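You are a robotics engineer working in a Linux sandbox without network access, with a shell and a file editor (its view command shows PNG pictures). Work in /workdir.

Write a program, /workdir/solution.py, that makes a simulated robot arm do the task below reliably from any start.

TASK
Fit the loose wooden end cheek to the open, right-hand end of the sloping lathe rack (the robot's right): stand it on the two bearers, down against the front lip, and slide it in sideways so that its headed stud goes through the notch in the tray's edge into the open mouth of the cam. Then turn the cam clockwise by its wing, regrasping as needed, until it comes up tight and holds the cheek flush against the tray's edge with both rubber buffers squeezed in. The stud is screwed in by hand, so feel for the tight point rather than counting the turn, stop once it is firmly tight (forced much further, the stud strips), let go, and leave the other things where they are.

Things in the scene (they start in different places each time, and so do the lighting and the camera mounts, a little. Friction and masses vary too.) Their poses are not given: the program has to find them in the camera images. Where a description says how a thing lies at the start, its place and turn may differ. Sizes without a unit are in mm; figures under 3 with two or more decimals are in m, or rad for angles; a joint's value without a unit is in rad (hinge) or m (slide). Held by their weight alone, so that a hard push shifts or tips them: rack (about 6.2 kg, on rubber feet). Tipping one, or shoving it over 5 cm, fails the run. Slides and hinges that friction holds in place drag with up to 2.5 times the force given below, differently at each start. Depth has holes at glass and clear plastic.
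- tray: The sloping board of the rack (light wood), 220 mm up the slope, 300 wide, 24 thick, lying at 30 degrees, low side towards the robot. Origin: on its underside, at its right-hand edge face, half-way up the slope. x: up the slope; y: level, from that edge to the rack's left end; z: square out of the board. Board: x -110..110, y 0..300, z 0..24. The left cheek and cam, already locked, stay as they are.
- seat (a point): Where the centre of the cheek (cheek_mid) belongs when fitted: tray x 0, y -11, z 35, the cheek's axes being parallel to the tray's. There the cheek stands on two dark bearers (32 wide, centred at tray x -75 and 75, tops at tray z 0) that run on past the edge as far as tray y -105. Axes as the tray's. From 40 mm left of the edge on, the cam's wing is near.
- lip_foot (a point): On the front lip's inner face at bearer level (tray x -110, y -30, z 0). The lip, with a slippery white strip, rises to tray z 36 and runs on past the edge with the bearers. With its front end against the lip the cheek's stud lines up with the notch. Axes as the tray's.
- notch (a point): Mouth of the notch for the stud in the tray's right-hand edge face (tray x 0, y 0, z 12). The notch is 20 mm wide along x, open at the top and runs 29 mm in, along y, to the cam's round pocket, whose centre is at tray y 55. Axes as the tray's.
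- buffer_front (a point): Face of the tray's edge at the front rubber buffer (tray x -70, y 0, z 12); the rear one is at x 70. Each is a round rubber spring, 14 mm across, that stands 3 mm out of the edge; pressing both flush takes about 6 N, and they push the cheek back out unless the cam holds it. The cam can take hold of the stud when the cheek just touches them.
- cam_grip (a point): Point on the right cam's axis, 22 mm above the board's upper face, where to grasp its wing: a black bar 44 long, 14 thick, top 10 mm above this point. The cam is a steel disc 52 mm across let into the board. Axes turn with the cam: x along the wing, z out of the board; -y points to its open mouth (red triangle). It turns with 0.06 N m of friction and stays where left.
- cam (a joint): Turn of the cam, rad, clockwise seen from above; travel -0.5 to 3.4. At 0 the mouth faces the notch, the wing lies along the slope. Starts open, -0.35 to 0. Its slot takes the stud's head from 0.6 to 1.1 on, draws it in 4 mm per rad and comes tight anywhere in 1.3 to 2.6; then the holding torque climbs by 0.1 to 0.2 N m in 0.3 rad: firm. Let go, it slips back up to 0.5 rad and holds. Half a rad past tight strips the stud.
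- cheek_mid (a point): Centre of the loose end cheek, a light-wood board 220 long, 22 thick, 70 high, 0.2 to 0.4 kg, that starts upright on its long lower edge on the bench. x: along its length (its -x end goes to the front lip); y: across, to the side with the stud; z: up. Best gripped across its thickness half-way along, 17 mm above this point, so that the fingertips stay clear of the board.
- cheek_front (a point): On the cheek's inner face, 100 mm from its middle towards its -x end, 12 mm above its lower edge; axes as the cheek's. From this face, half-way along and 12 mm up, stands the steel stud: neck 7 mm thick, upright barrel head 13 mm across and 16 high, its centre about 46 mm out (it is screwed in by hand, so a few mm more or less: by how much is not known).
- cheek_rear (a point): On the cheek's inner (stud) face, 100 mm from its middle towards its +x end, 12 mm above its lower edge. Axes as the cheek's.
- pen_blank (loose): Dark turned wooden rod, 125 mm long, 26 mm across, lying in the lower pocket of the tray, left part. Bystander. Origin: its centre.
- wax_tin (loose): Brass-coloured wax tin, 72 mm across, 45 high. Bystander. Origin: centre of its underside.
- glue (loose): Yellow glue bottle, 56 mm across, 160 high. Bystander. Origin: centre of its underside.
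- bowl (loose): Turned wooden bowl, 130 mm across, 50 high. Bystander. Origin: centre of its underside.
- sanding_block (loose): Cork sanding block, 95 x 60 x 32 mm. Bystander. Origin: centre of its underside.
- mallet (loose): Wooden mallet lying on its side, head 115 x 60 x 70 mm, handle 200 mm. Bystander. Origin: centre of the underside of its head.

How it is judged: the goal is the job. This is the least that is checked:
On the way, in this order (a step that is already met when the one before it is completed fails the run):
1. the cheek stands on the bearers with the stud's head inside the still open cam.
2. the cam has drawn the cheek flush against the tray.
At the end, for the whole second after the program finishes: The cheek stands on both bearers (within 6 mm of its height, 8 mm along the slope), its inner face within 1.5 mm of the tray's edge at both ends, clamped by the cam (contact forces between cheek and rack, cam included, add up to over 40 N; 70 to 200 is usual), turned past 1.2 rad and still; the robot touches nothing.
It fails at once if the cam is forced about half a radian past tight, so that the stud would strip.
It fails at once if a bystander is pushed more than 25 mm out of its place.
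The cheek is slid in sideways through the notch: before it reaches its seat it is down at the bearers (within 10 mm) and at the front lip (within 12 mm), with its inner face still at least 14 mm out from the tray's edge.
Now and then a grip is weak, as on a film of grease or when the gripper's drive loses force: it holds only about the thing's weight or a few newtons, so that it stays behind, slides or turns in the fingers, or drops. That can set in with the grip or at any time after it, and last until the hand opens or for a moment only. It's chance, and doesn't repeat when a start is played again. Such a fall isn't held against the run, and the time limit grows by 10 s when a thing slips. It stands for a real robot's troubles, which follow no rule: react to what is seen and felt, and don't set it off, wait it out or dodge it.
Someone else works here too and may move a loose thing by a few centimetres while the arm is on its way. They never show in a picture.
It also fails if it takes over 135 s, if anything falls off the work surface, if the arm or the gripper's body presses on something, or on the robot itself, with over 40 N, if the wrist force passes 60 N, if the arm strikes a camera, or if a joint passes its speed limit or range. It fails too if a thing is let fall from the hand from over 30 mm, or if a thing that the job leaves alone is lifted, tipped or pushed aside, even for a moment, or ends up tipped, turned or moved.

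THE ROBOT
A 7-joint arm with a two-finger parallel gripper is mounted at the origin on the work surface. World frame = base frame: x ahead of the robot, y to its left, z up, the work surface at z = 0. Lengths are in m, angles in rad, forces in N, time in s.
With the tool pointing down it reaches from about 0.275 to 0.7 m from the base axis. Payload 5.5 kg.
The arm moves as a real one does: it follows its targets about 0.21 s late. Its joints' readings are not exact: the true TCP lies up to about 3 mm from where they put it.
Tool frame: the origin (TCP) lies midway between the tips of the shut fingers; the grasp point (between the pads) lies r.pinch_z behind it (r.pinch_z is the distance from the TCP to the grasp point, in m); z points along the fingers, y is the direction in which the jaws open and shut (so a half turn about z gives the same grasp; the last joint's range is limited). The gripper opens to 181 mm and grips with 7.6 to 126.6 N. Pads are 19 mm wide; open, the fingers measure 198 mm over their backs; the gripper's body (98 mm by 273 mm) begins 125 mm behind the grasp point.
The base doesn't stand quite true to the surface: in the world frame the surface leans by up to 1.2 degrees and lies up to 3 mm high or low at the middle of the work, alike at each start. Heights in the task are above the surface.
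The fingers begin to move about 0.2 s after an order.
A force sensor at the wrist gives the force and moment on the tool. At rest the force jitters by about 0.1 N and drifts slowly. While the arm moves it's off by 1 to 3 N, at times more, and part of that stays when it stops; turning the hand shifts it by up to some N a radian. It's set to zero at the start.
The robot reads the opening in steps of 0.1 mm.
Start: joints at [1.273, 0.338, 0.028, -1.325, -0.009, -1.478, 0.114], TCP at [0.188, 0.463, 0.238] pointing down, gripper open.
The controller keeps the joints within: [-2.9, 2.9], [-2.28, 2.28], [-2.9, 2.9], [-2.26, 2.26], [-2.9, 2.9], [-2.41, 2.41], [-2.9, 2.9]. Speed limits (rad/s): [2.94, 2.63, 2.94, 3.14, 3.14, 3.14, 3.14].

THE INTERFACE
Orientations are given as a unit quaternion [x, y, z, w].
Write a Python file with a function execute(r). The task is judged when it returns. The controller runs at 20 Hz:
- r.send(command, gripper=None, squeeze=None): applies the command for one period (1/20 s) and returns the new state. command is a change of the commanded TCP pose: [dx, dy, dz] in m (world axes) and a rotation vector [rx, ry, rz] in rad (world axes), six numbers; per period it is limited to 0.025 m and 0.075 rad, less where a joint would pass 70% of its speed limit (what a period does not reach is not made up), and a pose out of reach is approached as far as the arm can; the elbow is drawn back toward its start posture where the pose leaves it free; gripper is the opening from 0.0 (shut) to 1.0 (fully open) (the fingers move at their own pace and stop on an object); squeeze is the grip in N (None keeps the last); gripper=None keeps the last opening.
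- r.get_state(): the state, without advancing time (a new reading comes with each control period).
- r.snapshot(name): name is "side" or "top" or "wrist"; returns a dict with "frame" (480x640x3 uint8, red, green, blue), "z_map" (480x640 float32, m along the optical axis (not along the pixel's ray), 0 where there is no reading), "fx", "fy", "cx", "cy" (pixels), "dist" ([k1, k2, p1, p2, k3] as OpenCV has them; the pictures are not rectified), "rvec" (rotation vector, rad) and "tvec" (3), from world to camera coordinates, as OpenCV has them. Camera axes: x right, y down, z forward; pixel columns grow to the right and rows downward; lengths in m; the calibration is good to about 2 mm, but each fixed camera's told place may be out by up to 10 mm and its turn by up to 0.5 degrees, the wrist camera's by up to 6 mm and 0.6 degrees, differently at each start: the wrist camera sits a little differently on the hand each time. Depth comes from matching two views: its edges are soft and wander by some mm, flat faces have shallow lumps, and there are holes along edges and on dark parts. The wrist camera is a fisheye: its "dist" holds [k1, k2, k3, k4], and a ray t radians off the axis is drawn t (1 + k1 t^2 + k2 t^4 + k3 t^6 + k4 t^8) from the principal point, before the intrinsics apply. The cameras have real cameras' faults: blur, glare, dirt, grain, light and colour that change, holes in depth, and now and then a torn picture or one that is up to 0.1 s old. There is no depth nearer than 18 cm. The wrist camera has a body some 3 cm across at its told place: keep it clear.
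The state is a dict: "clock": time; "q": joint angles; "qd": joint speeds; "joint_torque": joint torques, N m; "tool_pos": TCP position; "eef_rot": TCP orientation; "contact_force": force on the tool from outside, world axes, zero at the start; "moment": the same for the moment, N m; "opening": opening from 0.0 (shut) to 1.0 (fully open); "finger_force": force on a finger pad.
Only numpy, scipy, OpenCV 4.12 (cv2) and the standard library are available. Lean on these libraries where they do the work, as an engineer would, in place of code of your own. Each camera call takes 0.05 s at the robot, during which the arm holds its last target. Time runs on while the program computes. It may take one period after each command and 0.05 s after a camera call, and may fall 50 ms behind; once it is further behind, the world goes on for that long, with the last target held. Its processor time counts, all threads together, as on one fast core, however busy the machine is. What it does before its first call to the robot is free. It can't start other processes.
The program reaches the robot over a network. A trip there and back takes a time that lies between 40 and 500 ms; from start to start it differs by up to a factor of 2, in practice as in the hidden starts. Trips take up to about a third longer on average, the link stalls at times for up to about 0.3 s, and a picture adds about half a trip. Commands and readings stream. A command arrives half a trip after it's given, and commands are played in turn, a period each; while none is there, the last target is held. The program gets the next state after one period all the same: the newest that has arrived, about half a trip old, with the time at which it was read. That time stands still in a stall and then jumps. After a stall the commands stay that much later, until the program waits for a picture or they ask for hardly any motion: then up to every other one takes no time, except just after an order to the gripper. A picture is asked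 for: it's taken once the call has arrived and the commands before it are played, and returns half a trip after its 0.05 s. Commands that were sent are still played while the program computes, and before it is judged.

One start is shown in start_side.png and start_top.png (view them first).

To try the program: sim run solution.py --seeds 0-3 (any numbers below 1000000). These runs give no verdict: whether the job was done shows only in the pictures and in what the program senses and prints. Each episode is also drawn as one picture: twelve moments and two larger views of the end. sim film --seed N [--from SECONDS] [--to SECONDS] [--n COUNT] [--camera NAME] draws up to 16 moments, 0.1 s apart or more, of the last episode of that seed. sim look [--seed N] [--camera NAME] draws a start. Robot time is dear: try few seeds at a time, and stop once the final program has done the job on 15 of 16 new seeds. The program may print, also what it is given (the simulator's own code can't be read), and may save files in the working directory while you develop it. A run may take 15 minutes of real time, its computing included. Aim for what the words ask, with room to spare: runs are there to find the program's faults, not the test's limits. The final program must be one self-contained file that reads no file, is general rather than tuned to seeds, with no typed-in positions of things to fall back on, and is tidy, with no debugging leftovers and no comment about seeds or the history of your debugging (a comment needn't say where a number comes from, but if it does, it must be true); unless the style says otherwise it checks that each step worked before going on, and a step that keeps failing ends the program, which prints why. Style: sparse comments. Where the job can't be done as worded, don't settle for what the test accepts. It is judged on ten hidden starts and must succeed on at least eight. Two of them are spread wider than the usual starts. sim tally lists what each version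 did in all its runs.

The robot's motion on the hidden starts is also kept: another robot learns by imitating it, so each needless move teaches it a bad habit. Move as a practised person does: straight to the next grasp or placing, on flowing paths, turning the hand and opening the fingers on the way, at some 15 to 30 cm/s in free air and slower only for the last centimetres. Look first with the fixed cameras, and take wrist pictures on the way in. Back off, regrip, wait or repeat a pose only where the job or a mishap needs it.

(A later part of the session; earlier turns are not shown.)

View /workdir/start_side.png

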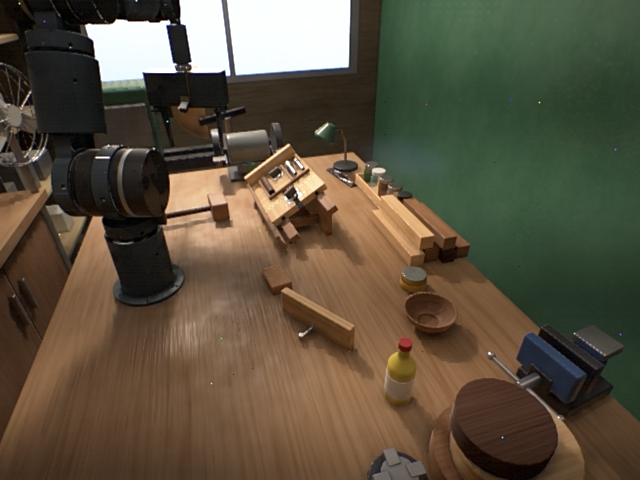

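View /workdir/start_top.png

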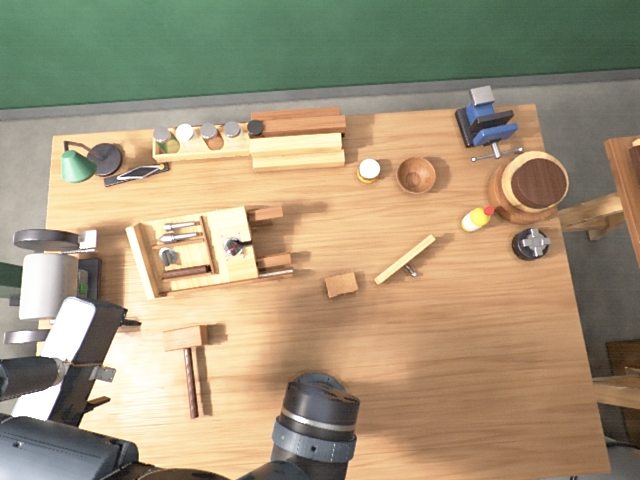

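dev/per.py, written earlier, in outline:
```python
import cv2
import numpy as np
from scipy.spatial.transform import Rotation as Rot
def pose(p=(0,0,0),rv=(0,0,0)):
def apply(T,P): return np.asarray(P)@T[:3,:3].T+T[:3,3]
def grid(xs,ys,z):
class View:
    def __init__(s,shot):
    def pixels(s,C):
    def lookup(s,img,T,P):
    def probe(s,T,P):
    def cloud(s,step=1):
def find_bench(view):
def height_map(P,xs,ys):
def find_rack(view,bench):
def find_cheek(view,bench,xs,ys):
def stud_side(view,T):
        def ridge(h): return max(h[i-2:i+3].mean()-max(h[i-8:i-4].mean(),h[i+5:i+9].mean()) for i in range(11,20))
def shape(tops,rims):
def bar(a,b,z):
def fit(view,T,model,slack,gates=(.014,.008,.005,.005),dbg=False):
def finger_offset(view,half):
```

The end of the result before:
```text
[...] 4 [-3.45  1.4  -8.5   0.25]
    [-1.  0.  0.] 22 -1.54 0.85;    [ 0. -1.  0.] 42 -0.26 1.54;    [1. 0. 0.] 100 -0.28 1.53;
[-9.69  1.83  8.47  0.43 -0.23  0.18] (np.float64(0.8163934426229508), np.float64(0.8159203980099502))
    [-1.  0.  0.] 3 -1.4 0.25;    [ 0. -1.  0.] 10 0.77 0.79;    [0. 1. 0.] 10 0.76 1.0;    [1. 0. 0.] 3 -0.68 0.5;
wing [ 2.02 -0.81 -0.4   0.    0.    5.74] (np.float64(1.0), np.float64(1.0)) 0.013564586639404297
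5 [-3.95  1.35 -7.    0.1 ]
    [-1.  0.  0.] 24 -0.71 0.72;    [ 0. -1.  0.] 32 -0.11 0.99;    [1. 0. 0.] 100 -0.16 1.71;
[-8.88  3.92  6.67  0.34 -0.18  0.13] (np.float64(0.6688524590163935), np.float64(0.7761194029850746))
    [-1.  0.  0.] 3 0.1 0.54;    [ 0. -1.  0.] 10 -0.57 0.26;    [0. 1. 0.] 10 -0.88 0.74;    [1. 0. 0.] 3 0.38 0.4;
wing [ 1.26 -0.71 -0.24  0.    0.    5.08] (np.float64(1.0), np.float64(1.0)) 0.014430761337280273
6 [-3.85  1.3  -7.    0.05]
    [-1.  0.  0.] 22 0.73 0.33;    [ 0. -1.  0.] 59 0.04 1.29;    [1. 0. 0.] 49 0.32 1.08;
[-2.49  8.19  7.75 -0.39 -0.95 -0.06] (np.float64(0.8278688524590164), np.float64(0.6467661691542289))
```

```bash
cd /workdir; cat > solution.py <<'E'
"""Fit the loose end cheek to the lathe rack and lock it with the cam."""
import cv2
import numpy as np
from numpy.linalg import inv, lstsq, norm
from scipy.ndimage import gaussian_filter1d
from scipy.spatial.transform import Rotation as Rot

MM = 1e-3
DT = 0.05
X, Y, Z = np.eye(3)


class Failed(Exception):
    pass


# ---------------------------------------------------------------- geometry

def pose(p=(0, 0, 0), rv=(0, 0, 0)):
    T = np.eye(4)
    T[:3, :3] = Rot.from_rotvec(rv).as_matrix()
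    T[:3, 3] = p
    return T


def at(x=0, y=0, z=0):
    """A shift given in mm."""
    return pose(np.array([x, y, z]) * MM)


def apply(T, P):
    return np.asarray(P) @ T[:3, :3].T + T[:3, 3]


def rotvec(T):
    return Rot.from_matrix(T[:3, :3]).as_rotvec()


def heading(T):
    return np.arctan2(T[1, 0], T[0, 0])


def wrap(a):
    return (a + np.pi) % (2 * np.pi) - np.pi


def grid(xs, ys, z):
    gx, gy = np.meshgrid(xs, ys, indexing="ij")
    return np.stack([gx, gy, np.full(gx.shape, z)], -1)


def shape(tops, rims):
    """Sample points on top faces (x0, x1, y0, y1, z) and anticlockwise rims (x0, y0, x1, y1, z), in mm."""
    faces = [grid(np.linspace(a, b, 2 + (b - a) // 6), np.linspace(c, d, 2 + (d - c) // 6), z).reshape(-1, 3)
             for a, b, c, d, z in tops]
    points, normals = [], []
    for x0, y0, x1, y1, z in rims:
        length = np.hypot(x1 - x0, y1 - y0)
        n = 2 + int(length / 4)
        points.append(np.linspace((x0, y0, z), (x1, y1, z), n))
        normals.append(np.tile(((y1 - y0) / length, (x0 - x1) / length, 0), (n, 1)))
    return np.vstack(faces) * MM, np.vstack(points) * MM, np.vstack(normals)


def bar(a, b, z):
    return shape([(5 - a, a - 5, 4 - b, b - 4, z)],
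                 [(5 - a, -b, a - 5, -b, z), (a, 4 - b, a, b - 4, z),
                  (a - 5, b, 5 - a, b, z), (-a, b - 4, -a, 4 - b, z)])


CHEEK = bar(110, 11, 35)
WING = bar(22, 7, 10)
TRAY = shape([(35, 102, 8, 105, 24), (-100, -35, 8, 105, 24), (65, 85, -98, -10, 0), (-85, -65, -98, -10, 0)],
             [(20, 0, 105, 0, 24), (-100, 0, -20, 0, 24), (110, 5, 110, 280, 24),
              (91, -100, 91, -10, 0), (59, -10, 59, -100, 0), (-59, -100, -59, -10, 0),
              (64, -105, 86, -105, 0), (-86, -105, -64, -105, 0)])
RACK_TOPS = np.array([(-110, 110, 0, 300, 26), (-110, 110, 300, 322, 70), (59, 91, -105, 0, 0),
                      (-91, -59, -105, 0, 0), (-122, -110, -105, 300, 36)]) * MM
RACK_ON_BENCH = pose((0, 0, 0.095), -np.pi / 6 * Y)
CAM = at(0, 55, 46)
DOWN = pose(rv=np.pi * X)

STROKE = 0.181
PAD_HALF_WIDTH = 0.0095
SHOULDER = np.array([0, 0, 0.3215])
WRIST_TO_TCP = 0.456
CAMERA_MOUNT = pose((0.07548, -0.00234, -0.24466), (-0.1646, -0.1661, 1.5637))


# -------------------------------------------------------------- perception

class View:
    def __init__(self, shot):
        self.frame, self.depth = shot["frame"], shot["z_map"]
        self.K = np.array([[shot["fx"], 0, shot["cx"]], [0, shot["fy"], shot["cy"]], [0, 0, 1]])
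        self.dist = np.asarray(shot["dist"], float)
        self.fisheye = len(self.dist) == 4
        self.T = inv(pose(shot["tvec"], shot["rvec"]))

    def lookup(self, image, T, P):
        """The image's values at the points P of frame T, and those points in the camera's frame."""
        C = apply(inv(self.T) @ T, P)
        if self.fisheye:
            xy = C[..., :2] / np.maximum(C[..., 2:], MM)
            uv = cv2.fisheye.distortPoints(xy.reshape(-1, 1, 2), self.K, self.dist)
        else:
            uv = cv2.projectPoints(C.reshape(-1, 3), np.zeros(3), np.zeros(3), self.K, self.dist)[0]
        uv = np.rint(uv.reshape(*C.shape[:-1], 2).clip(0, (639, 479))).astype(int)
        return image[uv[..., 1], uv[..., 0]], C

    def probe(self, T, P):
        """The surface points seen along the rays through P, all in frame T; NaN at holes."""
        z, C = self.lookup(self.depth, T, P)
        return apply(inv(T) @ self.T, C * (np.where(z > 0, z, np.nan) / C[..., 2])[..., None])

    def cloud(self, T, step=1, far=2.0):
        depth = self.depth[::step, ::step]
        v, u = np.nonzero((depth > 0) & (depth < far))
        undistort = cv2.fisheye.undistortPoints if self.fisheye else cv2.undistortPoints
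        xy = undistort(np.c_[u, v].reshape(-1, 1, 2) * float(step), self.K, self.dist).reshape(-1, 2)
        return apply(inv(T) @ self.T, np.c_[xy, np.ones(len(xy))] * depth[v, u, None])


def fit(view, start, model, slack, gates=(0.014, 0.008, 0.005, 0.005)):
    """Refine a pose on a model's top faces and rims; also returns the share of each that was matched."""
    faces, rims, normals = model
    slack = np.array(slack)
    T = start
    for gate in gates:
        seen = view.probe(T, faces)
        face_err = seen[:, 2] - faces[:, 2]
        on_face = abs(face_err) < 1.5 * gate
        across = np.linspace(-gate, gate, 21)
        erosion = 0.004 * norm(T[:3, 3] - view.T[:3, 3])
        h = view.probe(T, rims[:, None] + normals[:, None] * (across[:, None] - erosion))[..., 2]
        h -= rims[:, 2:] + np.median(np.r_[face_err[on_face], 0])
        solid = np.nan_to_num(np.clip(1.5 + h / 0.008, 0, 1), nan=0.3)
        on_rim = ((solid[:, :7].max(1) > 0.9) & (solid[:, -2:].min(1) < 0.1)
                  & ~(h > 0.012).any(1) & (np.isnan(h).sum(1) < 9))
        solid[np.arange(21) < solid.argmax(1)[:, None]] = 1
        rim_err = (solid.mean(1) - 0.5) * 2.1 * gate
        N = np.vstack([np.tile(Z, (on_face.sum(), 1)), normals[on_rim]])
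        A = np.c_[N, np.cross(np.vstack([seen[on_face], rims[on_rim]]), N)] / 0.003
        b = np.r_[face_err[on_face], rim_err[on_rim]] / 0.003
        back = inv(T) @ start
        w = np.ones(len(b))
        for _ in range(3):
            x = lstsq(np.vstack([A * w[:, None], np.diag(1 / slack)]),
                      np.r_[b * w, np.r_[back[:3, 3], rotvec(back)] / slack], rcond=None)[0]
            w = 1 / np.hypot(1, (b - A @ x) * 0.009 / gate)
        T = T @ pose(x[:3], x[3:])
    return T, np.mean(abs(face_err) < 0.8 * gate), on_rim.mean()


def find_bench(view):
    P = view.probe(np.eye(4), grid(np.arange(0.15, 0.7, 0.02), np.arange(-0.5, 0.5, 0.02), 0.0)).reshape(-1, 3)
    A = np.c_[P[:, :2], np.ones(len(P))]
    c = np.zeros(3)
    for gate in (0.04, 0.02, 0.01, 0.006):
        flat = abs(P[:, 2] - A @ c) < gate
        c = lstsq(A[flat], P[flat, 2], rcond=None)[0]
    return pose(c[2] * Z, (c[1], -c[0], 0))


def height_map(P, xs, ys):
    i, j = np.rint((P[:, :2] - (xs[0], ys[0])) / (xs[1] - xs[0])).astype(int).T
    keep = (i >= 0) & (i < len(xs)) & (j >= 0) & (j < len(ys)) & (P[:, 2] < 0.3)
    H = np.zeros((len(xs), len(ys)), np.float32)
    np.maximum.at(H, (i[keep], j[keep]), P[keep, 2].astype(np.float32))
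    return H


def rack_templates(cell=0.008):
    P = np.vstack([grid(np.arange(a, b, cell / 2), np.arange(c, d, cell / 2), z).reshape(-1, 3)
                   for a, b, c, d, z in RACK_TOPS])
    xs, ys = np.arange(-42, 32) * cell, np.arange(-26, 48) * cell
    templates = []
    for yaw in np.arange(-0.72, 0.73, 0.06):
        T = pose(rv=yaw * Z) @ RACK_ON_BENCH
        H = height_map(apply(T, P), xs, ys)
        mask = cv2.dilate(np.float32(H > 0), np.ones((5, 5)))
        templates.append((pose((-xs[0], -ys[0], 0)) @ T, H, mask))
    return templates


RACK_TEMPLATES = rack_templates()


def find_rack(view, bench, points):
    xs, ys = np.arange(0.05, 1.05, 0.008), np.arange(-0.4, 0.8, 0.008)
    H = height_map(points, xs, ys)
    matches = []
    for T, template, mask in RACK_TEMPLATES:
        err, _, (j, i), _ = cv2.minMaxLoc(cv2.matchTemplate(H, template, cv2.TM_SQDIFF, mask=mask))
        matches.append((err / mask.sum(), bench @ pose((xs[i], ys[j], 0)) @ T))
    start = min(matches, key=lambda m: m[0])[1]
    T, faces, rims = fit(view, start, TRAY, (0.02, 0.02, 0.02, 0.03, 0.03, 0.05), (0.024, 0.016, 0.012))
    return T if faces > 0.5 and rims > 0.25 else None


def find_cheek(view, base, xs, ys):
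    """The best match for the cheek standing on the plane z = 0 of base; its stud may be on either side."""
    cell = xs[1] - xs[0]
    h = view.probe(base, grid(xs, ys, 0.068))[..., 2]
    top, low = np.float32((h > 0.054) & (h < 0.085)), np.float32(~(h > 0.05))
    span = np.arange(-int(0.135 / cell), int(0.135 / cell) + 1) * cell
    best, found = 0.5, None
    for yaw in np.arange(0, np.pi, np.pi / 30):
        u, v, _ = np.moveaxis(abs(apply(pose(rv=-yaw * Z), grid(span, span, 0.0))), -1, 0)
        body = np.float32((u < 0.108) & (v < 0.008))
        ring = np.float32((u < 0.132) & (v < 0.032) & ((u > 0.116) | (v > 0.018)))
        score = (cv2.filter2D(top, -1, body / body.sum(), borderType=cv2.BORDER_CONSTANT)
                 * cv2.filter2D(low, -1, ring / ring.sum(), borderType=cv2.BORDER_CONSTANT))
        _, peak, _, (j, i) = cv2.minMaxLoc(score)
        if peak > best:
            best, found = peak, base @ pose((xs[i], ys[j], 0.035), yaw * Z)
    return found


def face_stud(view, cheek):
    """The cheek's pose with +y on the side where a raised, grey ridge shows the stud."""
    def ridge(v):
        return max(v[i - 2:i + 3].mean() - max(v[i - 8:i - 4].mean(), v[i + 5:i + 9].mean()) for i in range(11, 20))

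    def evidence(T):
        P = grid(np.arange(-30, 31, 2) * MM, np.arange(35, 62, 2) * MM, -0.019)
        height = np.nan_to_num(view.probe(T, P)[..., 2], nan=-0.033).mean(1)
        rgb = view.lookup(view.frame, T, P)[0] + 1.0
        return ridge(height) / 0.008 + ridge((rgb[..., 2] / rgb[..., 0]).mean(1)) / 0.2

    return max(cheek, cheek @ pose(rv=np.pi * Z), key=evidence)


def camera_offset(view, opening):
    """How far the fingers appear from where they are, in the tool's frame; None if they don't show."""
    def mode(v, centre):
        count, edges = np.histogram(v, centre + np.arange(-100, 101) * 1e-4)
        return edges[gaussian_filter1d(count * 1.0, 7).argmax()]

    tool, half = view.T @ inv(CAMERA_MOUNT), opening / 2
    P = view.cloud(tool, far=0.26)
    P = P[(abs(P[:, 0]) < 0.025) & (abs(P[:, 2] + 0.04) < 0.025) & (abs(abs(P[:, 1]) - half) < 0.016)]
    x = mode(P[:, 0], PAD_HALF_WIDTH) - PAD_HALF_WIDTH
    pads = P[P[:, 0] < x + PAD_HALF_WIDTH - 0.003, 1]
    left, right = mode(pads, half), mode(pads, -half)
    if len(pads) < 40 or abs(left - right - opening) > 0.003:
        return None
    y = (left + right) / 2
    zs = np.arange(-0.03, 0.02, 0.0005)
    fronts = np.array([[(x + PAD_HALF_WIDTH, y + side * (half + d * MM), z) for z in zs]
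                       for side in (1, -1) for d in (2, 3, 4)])
    solid = view.probe(tool, fronts)[..., 2] - zs < 0.02
    tip = np.median(np.where(solid, zs, zs[0]).max(1))
    return np.array([x, y, np.clip(0.7 * (tip + 0.004), -0.005, 0.005)])


# ------------------------------------------------------------------ motion

class Arm:
    def __init__(self, r):
        self.r = r
        self.pinch = r.pinch_z
        self.free = True
        self.free_log = []
        self.camera_offsets = []
        self.read(r.get_state())
        self.target = self.tool.copy()

    def read(self, state):
        self.state = state
        self.tool = pose(state["tool_pos"], Rot.from_quat(state["eef_rot"]).as_rotvec())
        self.opening = state["opening"] * STROKE
        self.wrench = np.r_[state["contact_force"], state["moment"]]
        self.attitude = np.r_[self.tool[:3, :3].ravel(), 1]
        if self.free:
            self.free_log.append(np.r_[self.attitude, self.wrench])

    def step(self, target=None, opening=None, squeeze=None):
        target = self.target if target is None else target
        change = np.r_[target[:3, 3] - self.target[:3, 3], rotvec(target @ inv(self.target))]
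        self.target = target
        self.read(self.r.send(change, gripper=None if opening is None else opening / STROKE, squeeze=squeeze))

    def shift(self, d):
        self.step(pose(d) @ self.target)

    def hold(self, steps):
        """Wait, and return the mean force."""
        forces = []
        for _ in range(steps):
            self.step()
            forces.append(self.wrench[:3])
        return np.mean(forces, 0)

    def sensor_bias(self):
        """The sensor's no-load reading as a linear map of the hand's attitude."""
        log = np.array(self.free_log)
        A, b = log[:, :10], log[:, 10:]
        return np.linalg.solve(A.T @ A + 0.02 * np.eye(10), A.T @ b)

    def move(self, *goals, speed=0.28, overlap=0.5, spin=None, opening=None, watch=None):
        """Flow through the goals, each leg starting while the one before it slows down."""
        legs, here, begin = [], self.target, 0
        for goal in goals:
            swing = Rot.align_vectors([goal[:3, 2]], [here[:3, 2]])[0].as_rotvec()
            twist = heading(inv(pose(rv=swing) @ here) @ goal)
            a, b = here[:3, 3], goal[:3, 3]
            if abs(twist) > 0.3 or norm(b - a) > 0.2:
                last_joint = self.state["q"][6] + np.arctan2(b[1], b[0]) - np.arctan2(a[1], a[0]) + twist
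                twist += wrap(last_joint) - last_joint if spin is None else 2 * np.pi * round((spin - twist) / (2 * np.pi))
            mid = (a + b) / 2 * (1, 1, 0)
            bow = mid * max(0, min(0.38, norm(a[:2]), norm(b[:2])) / norm(mid) - 1)
            cruise = max(norm(b - a) / speed, np.hypot(twist, norm(swing)) / 1.3)
            ramp = int(np.clip(16 * np.sqrt(cruise), 6, 14))
            progress = np.cumsum(np.convolve(np.ones(int(cruise / DT) + 1), np.hanning(ramp + 2)[1:-1]))
            legs.append((begin, progress / progress[-1], b - a, bow, swing, twist))
            end = begin + len(progress)
            here, begin = goal, end - int(2 * overlap * ramp)
        start = self.target
        for i in range(max(first + len(progress) for first, progress, *_ in legs)):
            T, p = start, start[:3, 3]
            for first, progress, travel, bow, swing, twist in legs:
                s = progress[min(i - first, len(progress) - 1)] if i >= first else 0
                T = pose(rv=s * swing) @ T @ pose(rv=s * twist * Z)
                p = p + s * travel + 4 * s * (1 - s) * bow
            T[:3, 3] = p
            self.step(T, opening if i == 0 else None)
            if watch and watch():
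                return False
        return True

    def look(self, settle=4):
        """A wrist picture, corrected for the camera's seat, and the tool's pose in it."""
        self.hold(settle)
        view = View(self.r.snapshot("wrist"))
        self.read(self.r.get_state())
        offset = camera_offset(view, self.opening) if self.free else None
        if offset is not None:
            self.camera_offsets.append(offset)
        tool = view.T @ inv(CAMERA_MOUNT)
        if self.camera_offsets:
            view.T = tool @ pose(-np.mean(self.camera_offsets, 0)) @ CAMERA_MOUNT
        lost = inv(self.target) @ self.tool
        print("look", self.state["clock"], offset, lost[:3, 3] * 1e3, rotvec(lost), self.state["q"])
        if norm(lost[:3, 3]) > 0.005 or norm(rotvec(lost)) > 0.02:
            self.hold(8)
            self.target = self.tool.copy()
        return view, tool

    def grip(self, squeeze):
        """Shut the fingers until they stand still."""
        self.free = False
        self.step(opening=0, squeeze=squeeze)
        for _ in range(40):
            before = self.opening
            self.step()
            if self.opening < 0.004 or (self.state["finger_force"] > 1 and abs(before - self.opening) < 0.3 * MM):
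                break

    def release(self, opening, gently=0):
        held = self.opening
        for i in range(gently):
            self.step(opening=held + (i + 1) * MM)
        self.step(opening=opening)
        for _ in range(30):
            if self.opening > held + 0.003:
                break
            self.step()

    def touch(self, direction, reach, force, zero, speed=0.007):
        """Creep along direction until something pushes back; then ease off to where it was felt."""
        start = self.target[:3, 3] @ direction
        for i in range(int(reach / speed / DT) + 30):
            if (zero - self.wrench[:3]) @ direction > force:
                self.shift(direction * ((self.tool[:3, 3] - self.target[:3, 3]) @ direction))
                return True
            self.shift(direction * min(speed * DT, start + reach - self.target[:3, 3] @ direction))
        return False


# -------------------------------------------------------------------- task

def show(name, T, ref=np.eye(4), *more):
    D = inv(ref) @ T
    print(name, (D[:3, 3] * 1e3).round(1), np.degrees(rotvec(D)).round(1), *more)


class Job:
    def __init__(self, r):
        self.r = r
        self.arm = Arm(r)

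    def survey(self):
        view = View(self.r.snapshot("top"))
        self.bench = find_bench(view)
        self.scene = view.cloud(self.bench, 2)
        self.rack = find_rack(view, self.bench, self.scene)
        cheek = find_cheek(view, self.bench, np.arange(0.15, 0.8, 0.005), np.arange(-0.7, 0.15, 0.005))
        cheek = fit(view, cheek, CHEEK, (0.02, 0.02, 0.003, 0.001, 0.001, 0.1), (0.016, 0.012))[0]
        self.cheek = face_stud(view, cheek)
        show("rack", self.rack)
        show("cheek", self.cheek)

    def cheek_grasp(self):
        """The tool's pose on the cheek, leant just enough that the elbow need not fold fully at the rack."""
        for lean in np.radians(np.arange(0, 11)):
            grasp = at(z=17) @ pose(rv=lean * Y) @ DOWN @ pose(self.arm.pinch * Z)
            wrists = [apply(self.rack @ at(0, y, 35) @ grasp, -WRIST_TO_TCP * Z) for y in (-72, -11)]
            if min(norm(w - SHOULDER) for w in wrists) > 0.375:
                break
        print("lean", lean)
        return grasp

    def pick(self):
        arm = self.arm
        self.grasp = self.cheek_grasp()
        arm.move(self.cheek @ at(z=95) @ self.grasp, opening=0.06)
        view, _ = arm.look()
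        span = np.arange(-0.2, 0.2, 0.005)
        cheek = find_cheek(view, self.cheek @ at(z=-35), span, span)
        cheek, *q = fit(view, cheek, CHEEK, (0.02, 0.02, 0.02, 0.001, 0.01, 0.2), (0.02, 0.014, 0.008, 0.005, 0.005))
        cheek = face_stud(view, cheek)
        show("cheek2", cheek, self.cheek, q)
        self.cheek = cheek
        arm.move(cheek @ at(z=45) @ self.grasp, cheek @ self.grasp, speed=0.2)
        arm.grip(40)
        print("grip", arm.opening, arm.state["finger_force"])

    def carry(self):
        arm = self.arm
        arm.move(pose(0.12 * Z) @ arm.target, self.rack @ at(8, -72, 35 + 65) @ self.grasp)

    def seat(self):
        arm = self.arm
        view, tool = arm.look()
        zero = arm.wrench[:3]
        rack, *q = fit(view, self.rack, TRAY, (0.02, 0.02, 0.02, 0.05, 0.05, 0.05), (0.02, 0.014, 0.008, 0.005, 0.005))
        show("rack2", rack, self.rack, q)
        self.rack = rack
        cheek, *q = fit(view, tool @ inv(self.grasp), CHEEK, (0.01, 0.002, 0.02, 0.001, 0.3, 0.002))
        show("inhand", cheek, tool @ inv(self.grasp), q)
        self.cam, *q = fit(view, rack @ CAM @ pose(rv=0.17 * Z), WING, (0.003, 0.003, 0.003, 0.001, 0.001, 0.5), (0.008, 0.006, 0.005, 0.005))
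        show("cam", self.cam, rack @ CAM, q)
        self.grasp = inv(cheek) @ tool
        ux, uy, uz = rack[:3, :3].T
        where = lambda n: show(n, arm.tool @ inv(self.grasp), rack, arm.state["clock"], ((arm.wrench[:3] - zero) @ rack[:3, :3]).round(1))
        arm.move(rack @ at(6, -72, 35 + 5) @ self.grasp, speed=0.12)
        arm.step(squeeze=15)
        print(arm.touch(-uz, 0.012, 4, zero)); where("down")
        arm.hold(14); where("down")
        print(arm.touch(-ux, 0.014, 7, zero)); where("lip")
        arm.hold(14); where("lip")
        y = apply(inv(rack) @ arm.target @ inv(self.grasp), np.zeros(3))[1]
        arm.move(pose(uy * (-0.019 - y)) @ arm.target, speed=0.04)
        print(arm.touch(uy, 0.013, 12, zero, 0.004)); where("in")
        arm.hold(14); where("in")
        arm.release(0.036, 7)

    def grasp_cam(self):
        arm = self.arm
        self.angle = -heading(inv(self.rack) @ self.cam)
        flip = arm.state["q"][6] + self.angle > 0.1
        grasp = DOWN @ pose(arm.pinch * Z, -flip * np.pi * Z)
        arm.free = True
        arm.move(pose(self.rack[:3, 2] * 0.048) @ arm.target, self.cam @ at(z=52) @ grasp, spin=-flip * np.pi, overlap=0.3)
        view, tool = arm.look()
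        rack, *q = fit(view, self.rack, TRAY, (0.005, 0.005, 0.005, 0.01, 0.01, 0.01))
        show("rack3", rack, self.rack, q)
        cheek, *q = fit(view, rack @ at(0, -14, 35), CHEEK, (0.02, 0.02, 0.02, 0.001, 0.05, 0.05))
        show("cheek3", cheek, rack, q)
        cam, *q = fit(view, self.cam, WING, (0.005, 0.005, 0.005, 0.001, 0.001, 0.5), (0.008, 0.006, 0.005, 0.005))
        show("cam3", cam, self.cam, q)
        self.cam = cam
        self.angle = -heading(inv(self.rack) @ self.cam)
        arm.move(cam @ grasp, speed=0.12)
        arm.hold(4)
        arm.grip(35)
        print("grip", arm.opening, arm.state["finger_force"])

    def turn(self):
        arm = self.arm
        bias = arm.sensor_bias()
        axis = arm.target[:3, 2]
        ordered = self.angle
        last = arm.tool
        log = []
        goal = 3.1
        for i in range(400):
            self.angle += heading(inv(last) @ arm.tool)
            last = arm.tool
            w = arm.wrench - arm.attitude @ bias
            log.append((self.angle, -w[3:] @ axis, *w[:3], ordered))
            L = np.array(log)
            base = L[(L[:, 0] > self.angle - 0.6) & (L[:, 0] < self.angle - 0.3), 1]
            if goal > 3 and self.angle > 1.3 and L[-3:, 1].mean() - np.median(base) > 0.07:
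                goal = self.angle + 0.12
                print("tight", self.angle, ordered)
            if self.angle > goal - 0.01:
                break
            rate = min(0.05 * (i + 1), np.interp(ordered, (0.8, 1.2), (0.6, 0.2)))
            d = np.clip(min(goal, self.angle + np.interp(ordered, (0.8, 1.3), (0.5, 0.18))) - ordered, -0.02, rate * DT)
            ordered += d
            arm.step(pose(w[:3].clip(-20, 20) * 0.1 * MM * DT) @ arm.target @ pose(rv=d * Z))
        self.r.note("turn", np.array(log))
        arm.hold(10)
        arm.release(0.05)
        arm.hold(6)
        arm.move(arm.target @ at(z=-70))
        view, tool = arm.look()
        cam, *q = fit(view, self.rack @ CAM @ pose(rv=-(self.angle - 0.2) * Z), WING, (0.005, 0.005, 0.005, 0.001, 0.001, 0.5), (0.008, 0.008, 0.006, 0.005, 0.005))
        print("angle", self.angle, -heading(inv(self.rack) @ cam), q)
        rack, *q = fit(view, self.rack, TRAY, (0.005, 0.005, 0.005, 0.01, 0.01, 0.01))
        show("rack4", rack, self.rack, q)
        cheek, *q = fit(view, rack @ at(0, -11, 35), CHEEK, (0.02, 0.02, 0.02, 0.001, 0.05, 0.05))
        show("cheek4", cheek, rack, q)


def execute(r):
    job = Job(r)
    job.survey()
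    job.pick()
    job.carry()
    job.seat()
    job.grasp_cam()
    job.turn()
E
python3 -c "
import sys;sys.path.insert(0,'dev')
from per import *
print(Rot.from_matrix(MOUNT[:3,:3]).as_rotvec())"
cat > dev/wrap.py <<'E'


import pickle, traceback
np.set_printoptions(precision=4, suppress=True, linewidth=170)
_execute = execute
class Rec:
    def __init__(s, r): s.r=r; s.pinch_z=r.pinch_z; s.log=[]; s.shots=[]; s.notes={}
    def get_state(s): return s.r.get_state()
    def send(s, c, gripper=None, squeeze=None):
        st=s.r.send(c, gripper=gripper, squeeze=squeeze); s.log.append((st,np.array(c),gripper,squeeze)); return st
    def snapshot(s, n):
        x=s.r.snapshot(n); s.shots.append((n,x,s.r.get_state(),len(s.log))); return x
    def note(s,k,v): s.notes[k]=v
def execute(r):
    rec=Rec(r)
    try: _execute(rec)
    except Exception: print(traceback.format_exc())
    tag='%06d'%int(abs(rec.shots[0][1]['tvec'][0])*1e6)
    print('tag',tag)
    pickle.dump(dict(log=rec.log,shots=rec.shots,notes=rec.notes),open('/workdir/data/r_%s.pkl'%tag,'wb'))
E
cat > dev/run.sh <<'E'
cd /workdir; cat solution.py dev/wrap.py > dev/logged.py; sim run dev/logged.py --seeds $1
E
```

```text
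[-0.16524053 -0.16658739  1.56340721]
```

```bash
cd /workdir; sed -i 's/(-0.1646, -0.1661, 1.5637)/(-0.16524, -0.16659, 1.56341)/' solution.py; sh dev/run.sh 0
```

```text
seed 0: stopped at 6.44 s: the force at the wrist passed 60 N (6.44 s, 0.17 s of it while the program computed)
  peaks (forces smoothed over 0.04 s; joint_speed as a share of its limit): {'wrist_N': 60.69, 'joint_speed': 0.25}
  printed:
    rack [572.8 142.1  98.6] [ -1.8 -30.3 -11.8]
    cheek [ 500.4 -221.3   31.9] [ 0.1 -0.7 57.2]
    lean 0.0
    look 4.6667 [-0.0038  0.0015 -0.0024] [ 1.0803 -0.4492 -0.1859] [ 0.0002  0.0016 -0.0027] [-0.2219  0.5521 -0.1744 -1.3352  0.1079 -1.2559 -1.4048]
    cheek2 [ 4.9 -0.2  3.2] [ 0.  -0.2  1.6] [np.float64(0.8716216216216216), np.float64(0.847457627118644)]
seed 0 drawn, picture: /workdir/pics/film_8_0.png
1 run
```

```bash
cd /workdir; sim film --seed 0 --from 4.6 --to 6.44 --n 8 --camera wrist; ls data
```

View /workdir/pics/film_8_0.png

```text
picture: /workdir/pics/part_0_0.png
g0_76850.pkl
g1_99583.pkl
g2_71679.pkl
g3_11589.pkl
g4_54068.pkl
g5_53799.pkl
p1_143.pkl
```

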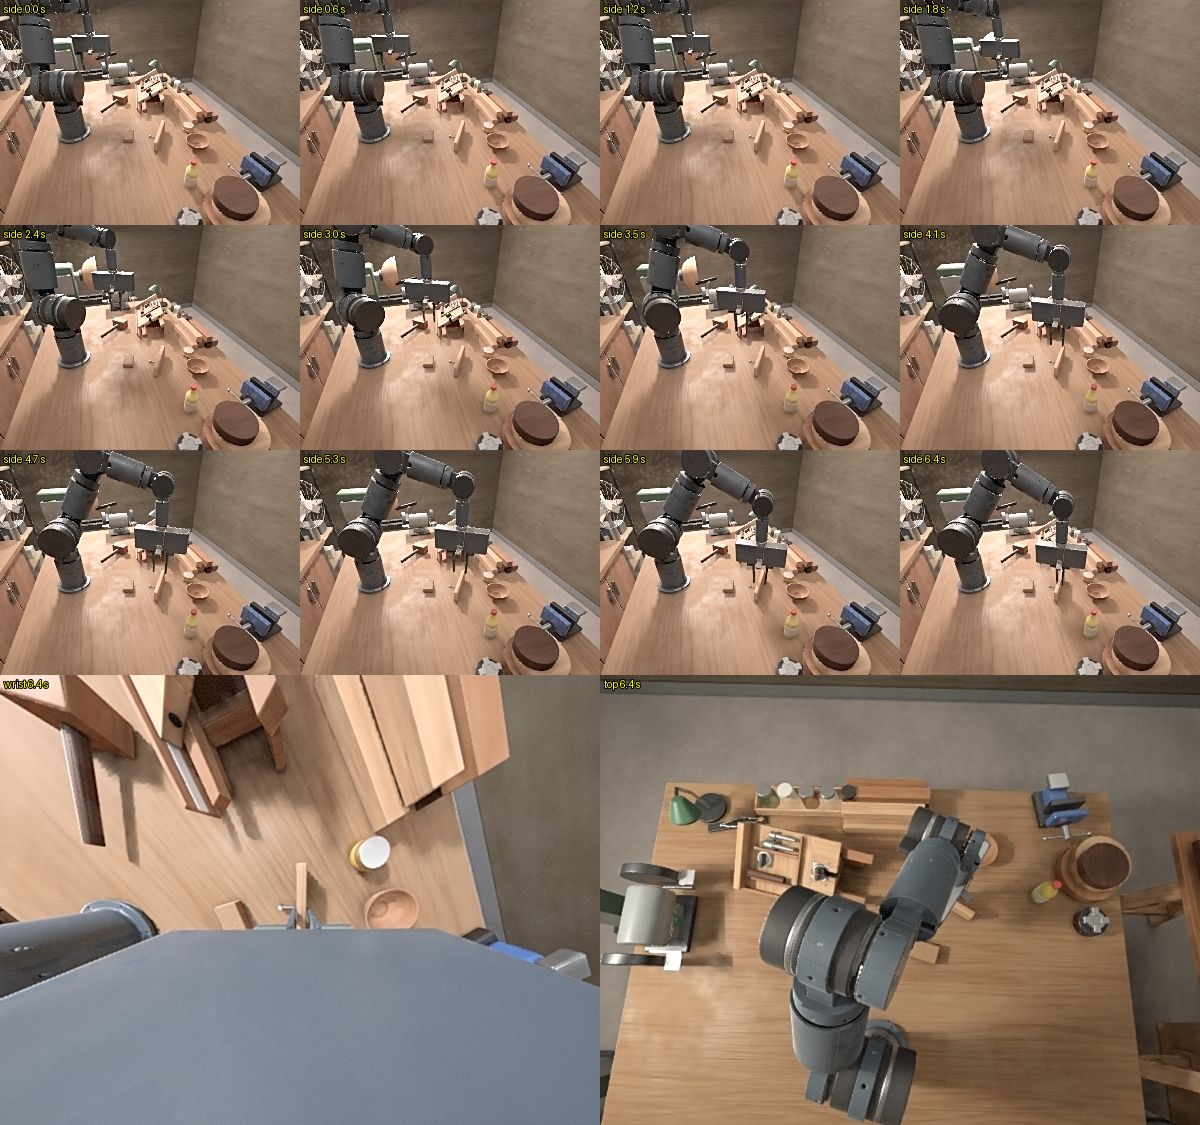

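```bash
cd /workdir; cat > dev/wrap.py <<'E'


import pickle, traceback
np.set_printoptions(precision=4, suppress=True, linewidth=170)
_execute = execute
class Rec:
    def __init__(s, r): s.r=r; s.pinch_z=r.pinch_z; s.f=None
    def put(s,*x):
        pickle.dump(x,s.f); s.f.flush()
    def get_state(s): return s.r.get_state()
    def send(s, c, gripper=None, squeeze=None):
        st=s.r.send(c, gripper=gripper, squeeze=squeeze); s.put('log',st,np.array(c),gripper,squeeze); return st
    def snapshot(s, n):
        x=s.r.snapshot(n)
        if s.f is None:
            tag='%06d'%int(abs(x['tvec'][0])*1e6); print('tag',tag); s.f=open('/workdir/data/r_%s.pkl'%tag,'wb')
        s.put('shot',n,x,s.r.get_state()); return x
    def note(s,k,v): s.put('note',k,v)
def execute(r):
    try: _execute(Rec(r))
    except Exception: print(traceback.format_exc())
E
cat > dev/load.py <<'E'
import pickle,numpy as np,sys
sys.path.insert(0,'/workdir')
np.set_printoptions(precision=3,suppress=True,linewidth=170)
def load(tag):
    f=open('/workdir/data/r_%s.pkl'%tag,'rb');d=dict(log=[],shot=[],note=[])
    while 1:
        try:x=pickle.load(f)
        except Exception:break
        d[x[0]].append(x[1:]+(len(d['log']),))
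    d['g']=lambda k:np.array([l[0][k] for l in d['log']]);d['notes']={n[0]:n[1] for n in d['note']}
    return d
E
python3 - <<'E'
s=open('/workdir/solution.py').read()
s=s.replace("        arm.grip(40)\n","        arm.hold(3)\n        arm.grip(15)\n").replace("        arm.step(squeeze=15)\n","").replace("arm.grip(35)","arm.grip(22)")
s=s.replace("        self.grasp = inv(cheek) @ tool\n","        self.grasp = inv(cheek) @ tool\n        self.r.note('rack', rack)\n")
s=s.replace("speed=0.007","speed=0.005")
open('/workdir/solution.py','w').write(s)
E
sh dev/run.sh 0
```

```text
seed 0: ran (26.11 s, 0.27 s of it while the program computed)
  peaks (forces smoothed over 0.04 s; joint_speed as a share of its limit): {'wrist_N': 29.72, 'joint_speed': 0.7}
  printed:
    tag 071679
    rack [572.8 142.1  98.6] [ -1.8 -30.3 -11.8]
    cheek [ 500.4 -221.3   31.9] [ 0.1 -0.7 57.2]
    lean 0.0
    look 4.7667 [-0.0036  0.0015 -0.0007] [ 1.0756 -0.4194 -0.1513] [ 0.0003  0.0015 -0.0026] [-0.2221  0.5522 -0.1741 -1.3351  0.1077 -1.2559 -1.4046]
    cheek2 [ 4.4 -0.2  4.9] [-0.  -0.1  1.8] [np.float64(0.8716216216216216), np.float64(0.847457627118644)]
    grip 0.021964416058394158 14.973797500133514
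    look 9.45 None [ 2.9166 17.7533  2.2323] [ 0.0043 -0.0274 -0.0658] [ 0.6971  0.0373 -0.2357 -2.0925 -0.4669 -0.6465  0.9313]
    rack2 [-7.5  1.2  8. ] [-0.3 -0.4  0.4] [np.float64(0.6885245901639344), np.float64(0.6069651741293532)]
    inhand [-0.5  0.4  0.4] [-0.  -0.1  0. ] [np.float64(0.6486486486486487), np.float64(0.4067796610169492)]
    cam [ 1.7  1.  -0.9] [0.  0.  7.8] [np.float64(1.0), np.float64(0.9615384615384616)]
    True
    down [  6.  -72.6  33.5] [-0.  0. -0.] 12.6417 [-4.3 -1.  31.6]
    down [  6.2 -70.9  33. ] [ 0.1 -0.  -0. ] 13.3333 [-0.2 -0.2  0.4]
    True
    lip [ -0.4 -72.1  33.7] [ 0.  -0.1 -0. ] 15.4417 [10.4 -1.5  2.2]
    lip [ -2.8 -71.7  33.4] [0.1 0.  0. ] 16.1333 [25.1 -1.4  5.3]
    False
    in [-0.7 -7.7 33.4] [-0.2  0.  -0.1] 22.8917 [-0.3 -4.9  0.1]
    in [-0.7 -7.8 33.4] [-0.2  0.1 -0. ] 23.5917 [ 1.  -4.6 -2. ]
    Traceback (most recent call last):
      File "/workdir/dev/logged.py", line 546, in execute
        try: _execute(Rec(r))
             ~~~~~~~~^^^^^^^^
      File "/workdir/dev/logged.py", line 525, in execute
        job.grasp_cam()
        ~~~~~~~~~~~~~^^
      File "/workdir/dev/logged.py", line 464, in grasp_cam
        grasp = DOWN @ pose(arm.pinch * Z, -flip * np.pi * Z)
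                                           ^^^^^
    TypeError: The numpy boolean negative, the `-` operator, is not supported, use the `~` operator or the logical_not function instead.
seed 0 drawn, picture: /workdir/pics/film_9_0.png
1 run
```

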